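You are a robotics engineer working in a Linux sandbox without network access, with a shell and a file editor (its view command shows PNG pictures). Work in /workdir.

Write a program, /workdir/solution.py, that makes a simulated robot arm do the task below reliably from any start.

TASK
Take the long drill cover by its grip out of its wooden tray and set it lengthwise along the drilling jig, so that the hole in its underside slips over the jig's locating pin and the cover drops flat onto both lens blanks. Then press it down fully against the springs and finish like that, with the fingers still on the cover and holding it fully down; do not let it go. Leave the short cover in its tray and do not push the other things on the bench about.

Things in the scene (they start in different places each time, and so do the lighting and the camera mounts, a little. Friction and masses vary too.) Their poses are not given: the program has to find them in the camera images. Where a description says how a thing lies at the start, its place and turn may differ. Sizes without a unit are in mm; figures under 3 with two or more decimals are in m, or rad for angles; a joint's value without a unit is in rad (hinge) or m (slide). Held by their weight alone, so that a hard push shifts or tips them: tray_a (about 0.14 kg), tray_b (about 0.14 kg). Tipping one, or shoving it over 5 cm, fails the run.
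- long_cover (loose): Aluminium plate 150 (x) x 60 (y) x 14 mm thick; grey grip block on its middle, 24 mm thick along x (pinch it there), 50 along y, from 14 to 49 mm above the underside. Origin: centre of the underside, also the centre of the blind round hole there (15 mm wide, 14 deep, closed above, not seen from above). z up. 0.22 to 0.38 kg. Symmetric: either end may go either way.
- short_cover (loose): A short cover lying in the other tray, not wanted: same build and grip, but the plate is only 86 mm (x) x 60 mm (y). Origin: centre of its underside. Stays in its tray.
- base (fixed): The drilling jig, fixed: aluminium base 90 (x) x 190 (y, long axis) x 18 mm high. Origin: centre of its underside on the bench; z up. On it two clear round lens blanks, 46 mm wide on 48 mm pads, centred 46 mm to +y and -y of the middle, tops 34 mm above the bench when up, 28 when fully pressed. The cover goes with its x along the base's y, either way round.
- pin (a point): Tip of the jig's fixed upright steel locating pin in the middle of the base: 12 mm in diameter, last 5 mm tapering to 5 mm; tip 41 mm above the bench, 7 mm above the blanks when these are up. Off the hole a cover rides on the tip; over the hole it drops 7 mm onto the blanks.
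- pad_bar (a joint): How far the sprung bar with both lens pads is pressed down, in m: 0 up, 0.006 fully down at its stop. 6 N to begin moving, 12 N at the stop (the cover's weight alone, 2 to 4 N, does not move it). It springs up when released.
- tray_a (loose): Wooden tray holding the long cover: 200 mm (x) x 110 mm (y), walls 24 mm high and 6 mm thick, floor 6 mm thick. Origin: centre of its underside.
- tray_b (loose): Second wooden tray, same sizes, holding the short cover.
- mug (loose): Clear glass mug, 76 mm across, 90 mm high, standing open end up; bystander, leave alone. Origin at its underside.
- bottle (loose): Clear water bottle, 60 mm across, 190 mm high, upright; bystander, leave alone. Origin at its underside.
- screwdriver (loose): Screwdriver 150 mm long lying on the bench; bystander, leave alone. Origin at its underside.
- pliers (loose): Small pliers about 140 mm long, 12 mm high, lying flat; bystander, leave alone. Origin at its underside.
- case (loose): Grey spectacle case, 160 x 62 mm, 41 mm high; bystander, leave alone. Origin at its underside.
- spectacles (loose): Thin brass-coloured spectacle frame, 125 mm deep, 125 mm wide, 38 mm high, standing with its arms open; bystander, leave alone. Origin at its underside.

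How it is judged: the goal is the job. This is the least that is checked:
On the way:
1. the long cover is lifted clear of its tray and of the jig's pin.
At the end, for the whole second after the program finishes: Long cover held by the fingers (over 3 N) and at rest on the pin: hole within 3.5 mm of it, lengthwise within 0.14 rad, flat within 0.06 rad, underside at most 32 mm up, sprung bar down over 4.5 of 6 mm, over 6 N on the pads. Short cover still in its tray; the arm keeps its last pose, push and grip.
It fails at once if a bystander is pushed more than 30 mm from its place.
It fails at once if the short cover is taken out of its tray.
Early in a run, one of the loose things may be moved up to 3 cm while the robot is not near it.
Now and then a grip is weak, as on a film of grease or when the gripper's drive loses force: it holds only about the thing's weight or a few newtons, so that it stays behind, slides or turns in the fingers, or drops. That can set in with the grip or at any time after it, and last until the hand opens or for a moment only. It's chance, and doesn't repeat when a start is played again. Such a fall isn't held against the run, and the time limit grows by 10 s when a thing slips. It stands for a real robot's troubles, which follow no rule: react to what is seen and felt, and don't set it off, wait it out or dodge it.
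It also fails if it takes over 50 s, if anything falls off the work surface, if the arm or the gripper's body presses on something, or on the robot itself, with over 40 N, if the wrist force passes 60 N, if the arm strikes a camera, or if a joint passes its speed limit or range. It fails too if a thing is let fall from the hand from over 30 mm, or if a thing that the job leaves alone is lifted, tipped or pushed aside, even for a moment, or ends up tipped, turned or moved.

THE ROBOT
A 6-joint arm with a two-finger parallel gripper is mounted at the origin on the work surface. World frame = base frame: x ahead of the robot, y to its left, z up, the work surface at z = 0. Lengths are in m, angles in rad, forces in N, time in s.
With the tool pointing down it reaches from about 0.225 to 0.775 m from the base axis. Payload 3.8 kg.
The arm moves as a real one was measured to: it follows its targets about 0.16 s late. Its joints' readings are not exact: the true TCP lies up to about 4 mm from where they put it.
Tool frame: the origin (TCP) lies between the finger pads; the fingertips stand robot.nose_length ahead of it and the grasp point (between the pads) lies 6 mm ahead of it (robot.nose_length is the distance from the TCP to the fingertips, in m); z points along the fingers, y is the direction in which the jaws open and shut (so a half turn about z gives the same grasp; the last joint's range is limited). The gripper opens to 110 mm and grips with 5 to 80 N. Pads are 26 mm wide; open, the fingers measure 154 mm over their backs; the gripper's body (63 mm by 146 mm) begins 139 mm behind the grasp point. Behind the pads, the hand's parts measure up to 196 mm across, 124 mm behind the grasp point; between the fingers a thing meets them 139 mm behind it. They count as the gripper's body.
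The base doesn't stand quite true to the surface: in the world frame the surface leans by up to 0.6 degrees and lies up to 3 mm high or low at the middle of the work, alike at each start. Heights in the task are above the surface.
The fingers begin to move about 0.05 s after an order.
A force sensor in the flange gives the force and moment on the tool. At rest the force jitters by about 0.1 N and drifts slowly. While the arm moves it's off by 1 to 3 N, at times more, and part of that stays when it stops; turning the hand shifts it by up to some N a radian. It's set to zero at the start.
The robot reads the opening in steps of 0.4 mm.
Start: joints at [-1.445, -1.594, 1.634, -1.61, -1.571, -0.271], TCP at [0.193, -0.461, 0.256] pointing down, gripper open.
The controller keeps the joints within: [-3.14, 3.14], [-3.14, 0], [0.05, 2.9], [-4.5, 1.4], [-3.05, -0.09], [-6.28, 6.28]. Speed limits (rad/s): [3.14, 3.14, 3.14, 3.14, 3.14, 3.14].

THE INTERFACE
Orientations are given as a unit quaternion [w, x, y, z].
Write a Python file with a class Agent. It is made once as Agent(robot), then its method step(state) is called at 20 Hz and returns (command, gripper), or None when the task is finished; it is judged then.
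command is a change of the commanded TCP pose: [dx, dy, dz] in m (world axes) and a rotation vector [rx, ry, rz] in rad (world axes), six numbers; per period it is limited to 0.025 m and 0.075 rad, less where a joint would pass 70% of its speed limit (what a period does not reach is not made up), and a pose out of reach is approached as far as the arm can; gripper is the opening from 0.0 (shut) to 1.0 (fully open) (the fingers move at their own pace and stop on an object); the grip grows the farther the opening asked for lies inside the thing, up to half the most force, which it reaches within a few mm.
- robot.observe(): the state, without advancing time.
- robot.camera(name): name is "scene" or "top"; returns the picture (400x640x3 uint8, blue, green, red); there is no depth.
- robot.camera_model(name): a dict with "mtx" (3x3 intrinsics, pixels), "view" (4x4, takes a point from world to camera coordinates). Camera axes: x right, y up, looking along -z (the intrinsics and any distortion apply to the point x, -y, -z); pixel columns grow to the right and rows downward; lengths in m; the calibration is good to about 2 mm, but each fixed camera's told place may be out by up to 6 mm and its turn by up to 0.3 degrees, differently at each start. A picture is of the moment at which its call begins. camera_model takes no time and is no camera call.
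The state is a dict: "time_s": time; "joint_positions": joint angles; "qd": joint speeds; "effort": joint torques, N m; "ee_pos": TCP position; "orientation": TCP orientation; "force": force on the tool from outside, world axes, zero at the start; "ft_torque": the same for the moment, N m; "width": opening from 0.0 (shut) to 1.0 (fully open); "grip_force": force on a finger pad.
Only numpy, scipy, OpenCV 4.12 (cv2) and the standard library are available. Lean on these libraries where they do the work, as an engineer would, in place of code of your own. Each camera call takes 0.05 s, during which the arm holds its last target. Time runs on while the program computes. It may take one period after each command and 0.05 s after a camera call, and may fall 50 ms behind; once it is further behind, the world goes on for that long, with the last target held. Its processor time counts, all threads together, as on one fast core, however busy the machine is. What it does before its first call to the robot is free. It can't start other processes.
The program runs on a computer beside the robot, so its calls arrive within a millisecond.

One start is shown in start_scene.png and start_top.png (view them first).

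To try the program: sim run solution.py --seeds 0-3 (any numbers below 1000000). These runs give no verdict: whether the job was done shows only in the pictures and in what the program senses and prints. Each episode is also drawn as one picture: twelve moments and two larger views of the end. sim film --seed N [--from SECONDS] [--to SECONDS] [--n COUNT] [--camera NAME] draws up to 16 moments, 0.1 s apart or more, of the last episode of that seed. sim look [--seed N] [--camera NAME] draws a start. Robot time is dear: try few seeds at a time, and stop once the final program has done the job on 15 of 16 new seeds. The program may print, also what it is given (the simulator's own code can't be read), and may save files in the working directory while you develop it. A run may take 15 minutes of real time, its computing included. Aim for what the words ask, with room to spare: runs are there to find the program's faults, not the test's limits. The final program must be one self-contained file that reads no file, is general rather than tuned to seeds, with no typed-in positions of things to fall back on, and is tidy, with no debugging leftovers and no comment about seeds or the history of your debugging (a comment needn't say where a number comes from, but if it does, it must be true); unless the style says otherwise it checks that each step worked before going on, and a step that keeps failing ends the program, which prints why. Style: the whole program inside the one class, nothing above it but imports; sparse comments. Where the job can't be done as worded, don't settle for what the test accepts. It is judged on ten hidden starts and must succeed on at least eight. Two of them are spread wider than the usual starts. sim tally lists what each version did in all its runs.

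View /workdir/start_scene.png

View /workdir/start_top.png

```bash
cd /workdir; ls -la; sim --help; sim run --help; sim look --help; sim film --help; nproc; python3 -c "import cv2,scipy;print(cv2.__version__,scipy.__version__)"
```

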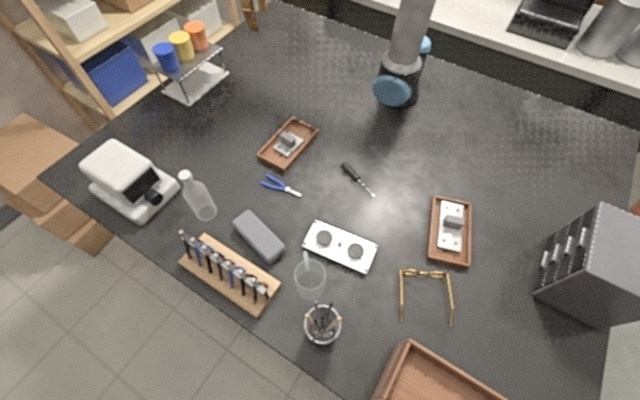

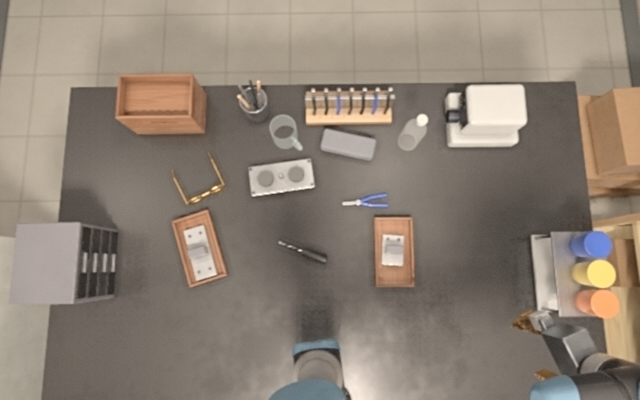

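```text
total 680
drwxr-xr-x  3 agent agent   4096 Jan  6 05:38 .
drwxr-xr-x 23 root  root    4096 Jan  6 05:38 ..
drwxr-xr-x  2 agent agent   4096 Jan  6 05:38 pics
-rw-r--r--  1 agent agent 377141 Jan  1  1970 start_scene.png
-rw-r--r--  1 agent agent 301320 Jan  1  1970 start_top.png
usage: sim [-h] {run,look,film,tally} ...

positional arguments:
  {run,look,film,tally}

options:
  -h, --help            show this help message and exit
usage: sim run [-h] [--seeds SEEDS] [--film] program

positional arguments:
  program

options:
  -h, --help     show this help message and exit
  --seeds SEEDS
  --film
usage: sim look [-h] [--seed SEED] [--camera CAMERA]

options:
  -h, --help       show this help message and exit
  --seed SEED
  --camera CAMERA
usage: sim film [-h] [--seed SEED] [--from START] [--to STOP] [--n N]
                [--camera CAMERA]

options:
  -h, --help       show this help message and exit
  --seed SEED
  --from START
  --to STOP
  --n N
  --camera CAMERA
4
4.12.0 1.16.1
```

```bash
cd /workdir; mkdir -p data; cat > grab.py <<'E'
import numpy as np, cv2, pickle, time, os, glob
class Agent:
    def __init__(s, robot):
        s.r=robot
        d={'state':robot.observe(),'nose':robot.nose_length}
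        for n in ('top','scene'):
            d[n]=[robot.camera(n) for _ in range(3)]
            d[n+'_m']=robot.camera_model(n)
        print(d['state'],d['nose'],d['top_m'],d['scene_m'],[a for a in dir(robot) if a[0]!='_'])
        pickle.dump(d,open('/workdir/data/s_%d.pkl'%time.time_ns(),'wb'))
    def step(s,st): return None
E
time sim run grab.py --seeds 0-1; ls data pics; sim tally
```

```bash
cd /workdir; time sim look --seed 2 --camera top; ls pics
```

```text
seed 0: ran (1.6 s)
  peaks (forces smoothed over 0.04 s; joint_speed as a share of its limit): {'wrist_N': 0.03, 'joint_speed': 0.0}
  printed:
    {'time_s': 0.0, 'joint_positions': array([-1.445316, -1.594308,  1.633836, -1.610292, -1.5708  , -0.271344]), 'qd': array([ 4.89959982e-04, -4.81478326e-04, -1.45377655e-03, -1.30090657e-03,
           -2.05393121e-03,  1.28246133e-05]), 'effort': array([-9.24000393e-02, -2.34818537e+01, -2.45744824e+01, -2.82627406e+00,
           -4.31143527e-03,  2.75796212e-03]), 'ee_pos': array([ 0.19322968, -0.46113468,  0.25608836]), 'orientation': array([-1.19559003e-05,  5.53854044e-01,  8.32613774e-01,  1.10310913e-05]), 'force': array([0., 0., 0.]), 'ft_torque': array([-4.27878660e-05, -6.02038944e-04,  3.64179618e-04]), 'grip_force': 0.0, 'width': 1.000180995475113} 0.025 {'mtx': array([[403.35082002,   0.        , 318.87966631],
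           [  0.        , 403.35082002, 201.39077167],
           [  0.        ,   0.        ,   1.        ]]), 'view': array([[-7.30369351e-03, -9.99973302e-01,  2.25351356e-04,
             1.85585695e-02],
           [ 9.83715728e-01, -7.14447823e-03,  1.79589317e-01,
            -5.85156370e-01],
           [-1.79582912e-01,  1.53334700e-03,  9.83741646e-01,
            -1.09073907e+00],
           [ 0.00000000e+00,  0.00000000e+00,  0.00000000e+00,
             1.00000000e+00]])} {'mtx': array([[320.4810899 ,   0.        , 319.81522135],
           [  0.        , 320.4810899 , 200.54139851],
           [  0.        ,   0.        ,   1.        ]]), 'view': array([[-0.5614679 ,  0.8274723 ,  0.00658655,  0.29529376],
           [-0.720132  , -0.49252388,  0.4887025 ,  0.40235555],
           [ 0.40763182,  0.26964758,  0.87242563, -1.19259814],
           [ 0.        ,  0.        ,  0.        ,  1.        ]])} ['PlanningError', 'camera', 'camera_model', 'nose_length', 'observe']
seed 1: ran (1.6 s)
  peaks (forces smoothed over 0.04 s; joint_speed as a share of its limit): {'wrist_N': 0.03, 'joint_speed': 0.0}
  printed:
    {'time_s': 0.0, 'joint_positions': array([-1.445292, -1.594284,  1.6338  , -1.610316, -1.570788, -0.271284]), 'qd': array([-0.00043263,  0.00016889, -0.001257  , -0.00080117,  0.00051336,
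            0.00117693]), 'effort': array([-9.09087683e-02, -2.34908714e+01, -2.45710788e+01, -2.82525279e+00,
            3.28774957e-03,  6.41116808e-03]), 'ee_pos': array([ 0.19324724, -0.46115117,  0.2560969 ]), 'orientation': array([4.35119419e-06, 5.53869031e-01, 8.32603805e-01, 1.33195210e-06]), 'force': array([0., 0., 0.]), 'ft_torque': array([0.00697797, 0.00465171, 0.00262938]), 'grip_force': 0.0, 'width': 1.000180995475113} 0.025 {'mtx': array([[403.35082002,   0.        , 318.87966631],
           [  0.        , 403.35082002, 201.39077167],
           [  0.        ,   0.        ,   1.        ]]), 'view': array([[-0.0198303 , -0.99978512, -0.00603907,  0.04101152],
           [ 0.98199282, -0.02061172,  0.18779045, -0.58041951],
           [-0.18787457, -0.00220638,  0.98219055, -1.1096244 ],
           [ 0.        ,  0.        ,  0.        ,  1.        ]])} {'mtx': array([[320.4810899 ,   0.        , 319.81522135],
           [  0.        , 320.4810899 , 200.54139851],
           [  0.        ,   0.        ,   1.        ]]), 'view': array([[-0.5068327 ,  0.86203076,  0.00485708,  0.25585805],
           [-0.74984958, -0.44364108,  0.49082401,  0.42665124],
           [ 0.42526019,  0.24512358,  0.8712452 , -1.16400314],
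           [ 0.        ,  0.        ,  0.        ,  1.        ]])} ['PlanningError', 'camera', 'camera_model', 'nose_length', 'observe']
2 run
data:
s_1799213907249578665.pkl
s_1799213907270543086.pkl

pics:
version 1, grab.py: 2 runs, on seeds 0-1; peak wrist force 0 N, highest fall 0 mm, largest shift of a thing to be left alone 0 mm
The program as it stands hasn't run.

real	0m4.376s
user	0m0.025s
sys	0m0.008s
```

```text
picture: /workdir/pics/look_1.png
look_1.png

real	0m2.158s
user	0m0.037s
sys	0m0.004s
```

```bash
cd /workdir; sed -i '/print(/d' grab.py; sim run grab.py --seeds 2-15 | grep -c ran; cat > mont.py <<'E'
import pickle,glob,cv2,numpy as np
D=[pickle.load(open(f,'rb')) for f in sorted(glob.glob('data/s_*.pkl'))]
for n in('top','scene'):
    im=[d[n][0] for d in D]
    cv2.imwrite(f'pics/m_{n}.png',np.vstack([np.hstack(im[i:i+3]) for i in range(0,15,3)]))
for d in D:
    print(*[np.round(np.linalg.inv(d[n+'_m']['view'])[:3,3],3) for n in('top','scene')], np.std(d['top'][0].astype(float)-d['top'][1])/1.41)
E
python3 mont.py
```

View /workdir/pics/m_top.png

View /workdir/pics/m_scene.png

```text
14
[0.362 0.027 1.199] [0.945 0.254 0.803] 1.3528213165116643
[0.38  0.016 1.178] [0.942 0.275 0.842] 1.3940871479541643
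[0.374 0.044 1.204] [0.961 0.282 0.828] 1.5028693077386506
[0.387 0.027 1.205] [0.96  0.266 0.829] 1.4320147661951503
[0.372 0.038 1.19 ] [0.948 0.263 0.828] 1.5190969551080369
[0.363 0.013 1.202] [0.958 0.291 0.829] 1.3769956958202905
[0.399 0.012 1.193] [0.943 0.27  0.834] 1.4341798509580583
[0.373 0.026 1.204] [0.949 0.282 0.815] 1.4350709221126396
[0.359 0.017 1.183] [0.936 0.258 0.803] 1.4019069721236272
[0.394 0.035 1.195] [0.975 0.275 0.803] 1.547041802499173
[0.399 0.017 1.209] [0.945 0.28  0.826] 1.4697581377935856
[0.369 0.018 1.21 ] [0.936 0.292 0.827] 1.3246608171661565
[0.397 0.024 1.206] [0.966 0.277 0.831] 1.5289168164370786
[0.382 0.033 1.192] [0.948 0.281 0.838] 1.4356540588154263
[0.393 0.026 1.197] [0.961 0.265 0.821] 1.5262515452620824
[0.37  0.031 1.204] [0.944 0.251 0.813] 1.3590374973102504
```

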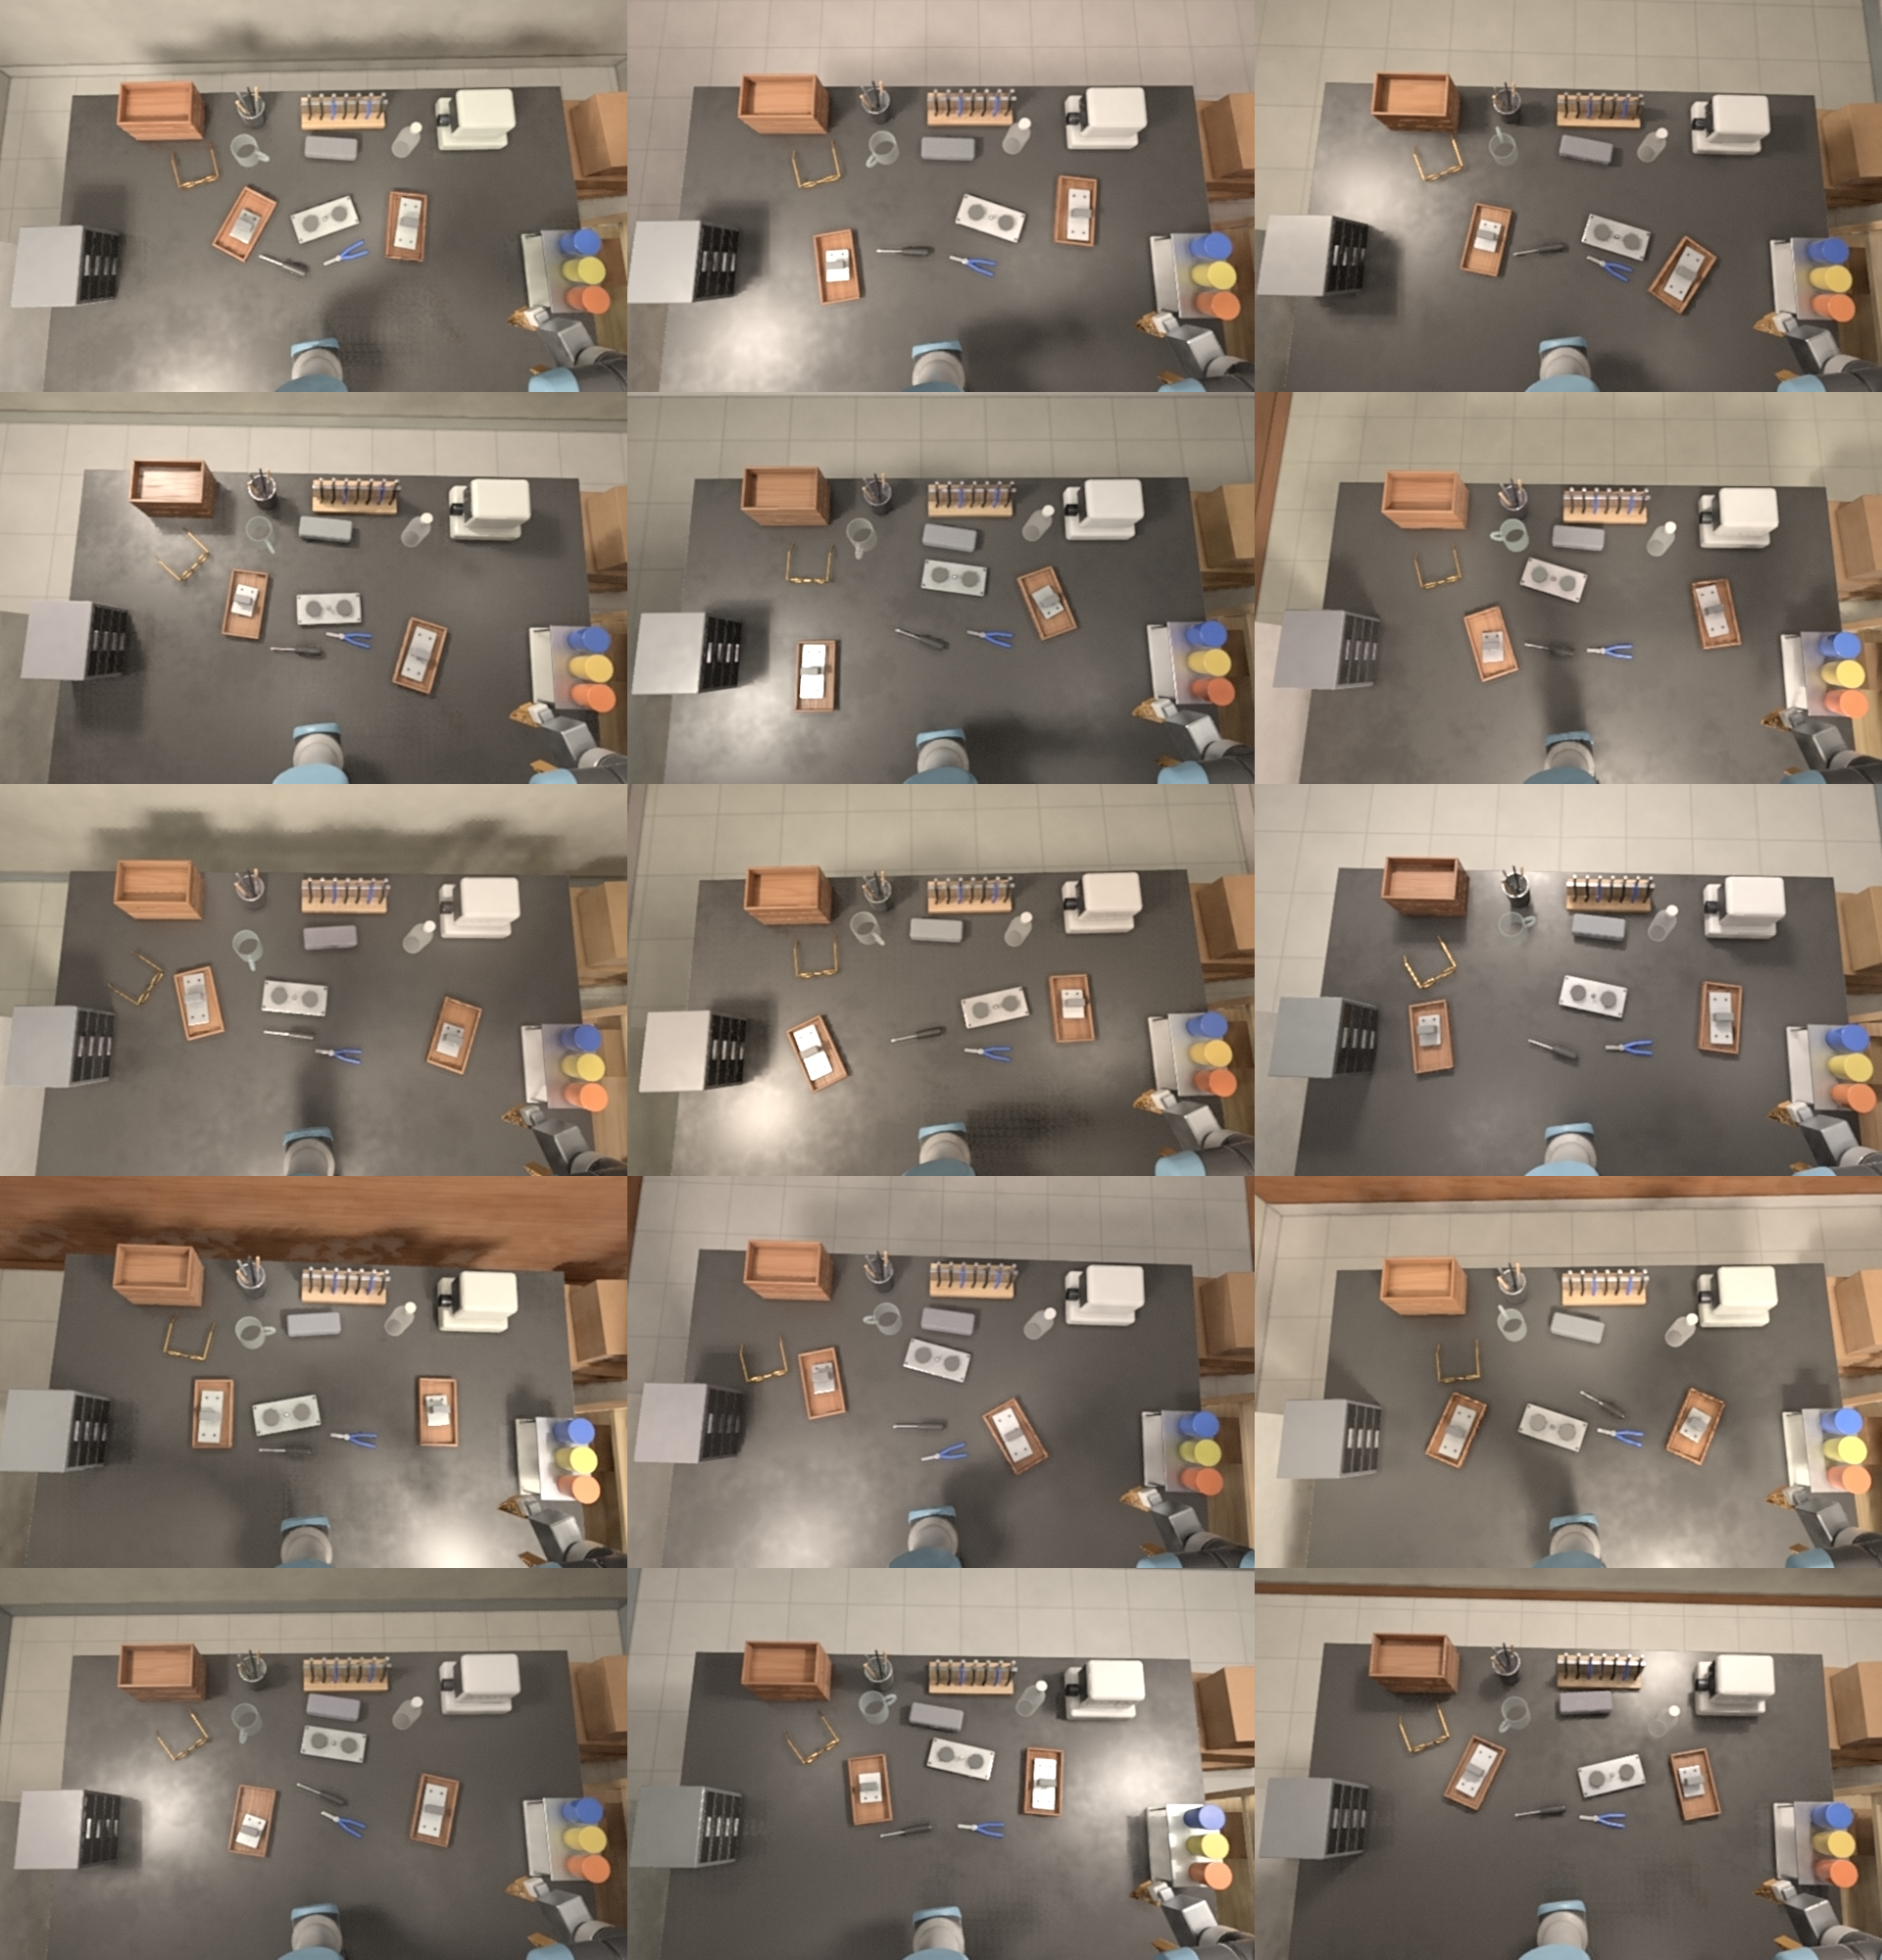

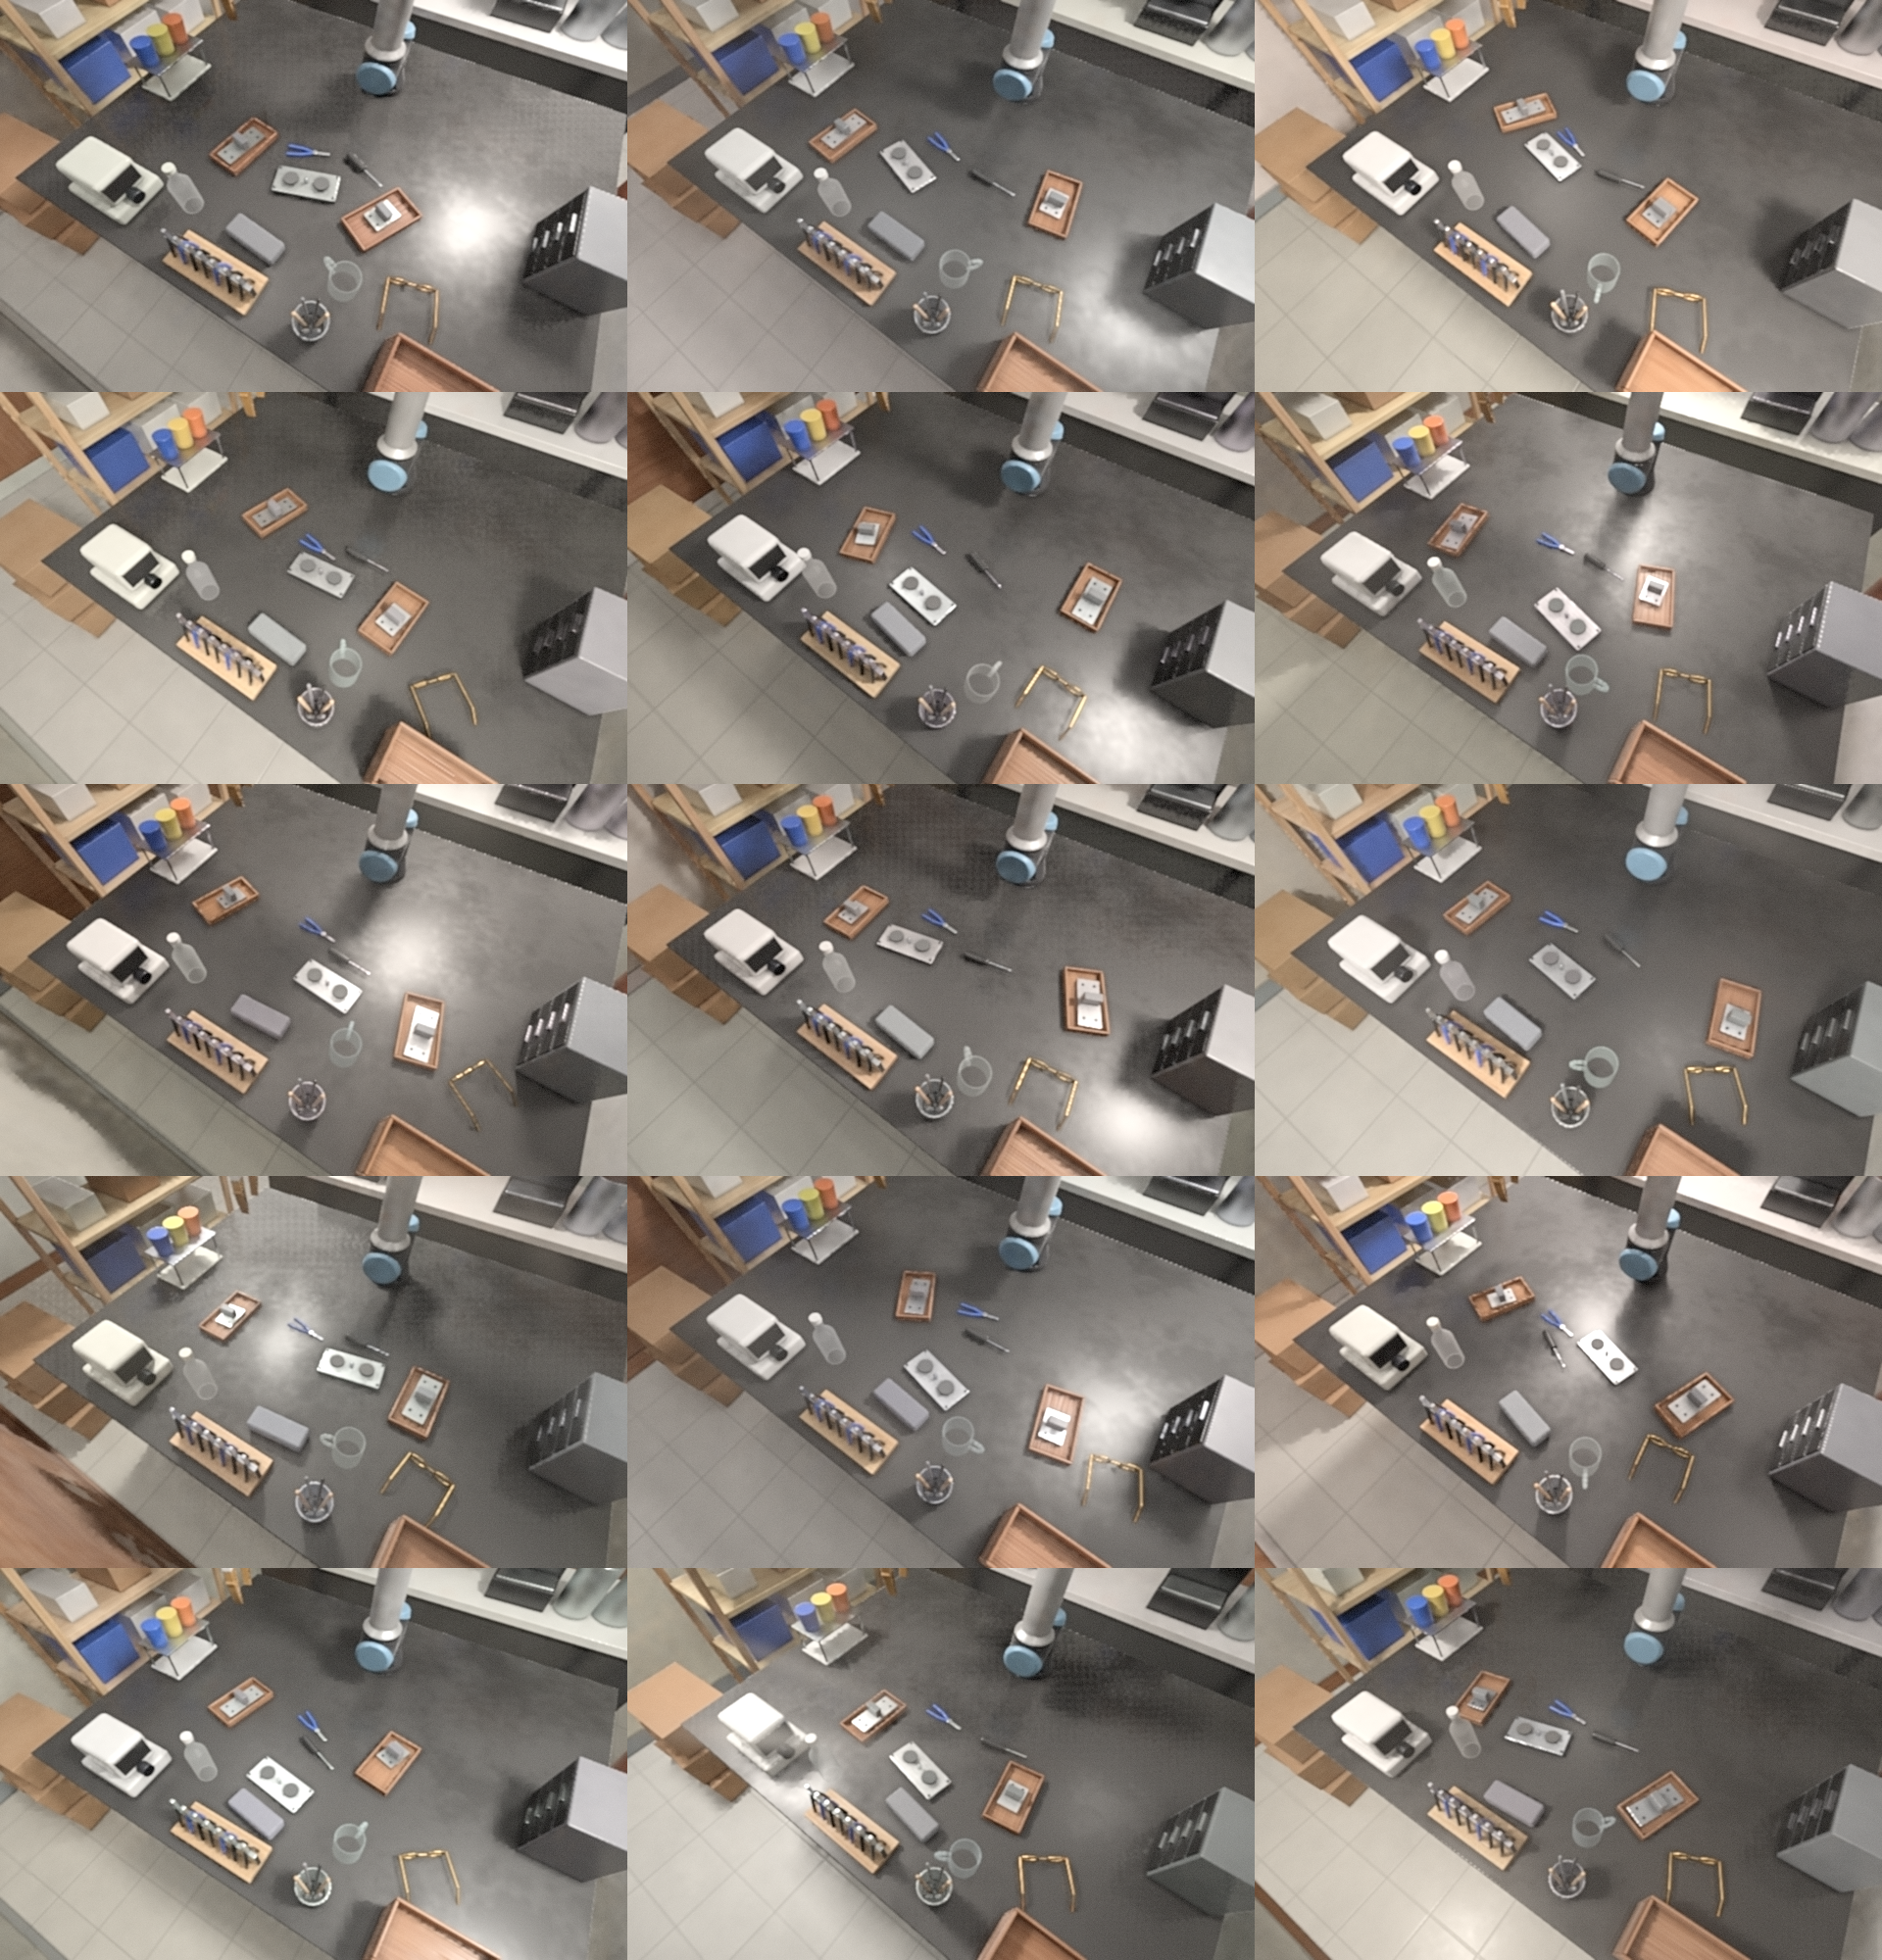

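```bash
cd /workdir; cat > util.py <<'E'
import pickle,glob,cv2,numpy as np
def load(): return [pickle.load(open(f,'rb')) for f in sorted(glob.glob('data/s_*.pkl'))]
def P(m): return m['mtx']@np.diag([1,-1,-1.])@m['view'][:3]
def rect(im,m,z,x0,y0,w,h,res):
    A=np.array([[0,-res,x0],[-res,0,y0],[0,0,z],[0,0,1.]])
    return cv2.warpPerspective(im,P(m)@A,(w,h),flags=cv2.INTER_CUBIC|cv2.WARP_INVERSE_MAP)
E
python3 -c "
from util import *
D=load()
rows=[]
for i in (0,4,12):
    d=D[i]
    rows.append(np.hstack([rect(np.mean(d[n],0).astype('uint8'),d[n+'_m'],0.02,0.72,0.5,1000,500,0.001) for n in('top','scene')]))
cv2.imwrite('pics/r.png',np.vstack(rows))
d=D[0]
cv2.imwrite('pics/z.png',np.vstack([cv2.resize(d['top'][0][180:280,200:450],None,fx=7,fy=7,interpolation=cv2.INTER_CUBIC),cv2.resize(d['scene'][0][110:260,195:445],None,fx=7,fy=7,interpolation=cv2.INTER_CUBIC)]))
"
```

View /workdir/pics/r.png

View /workdir/pics/z.png

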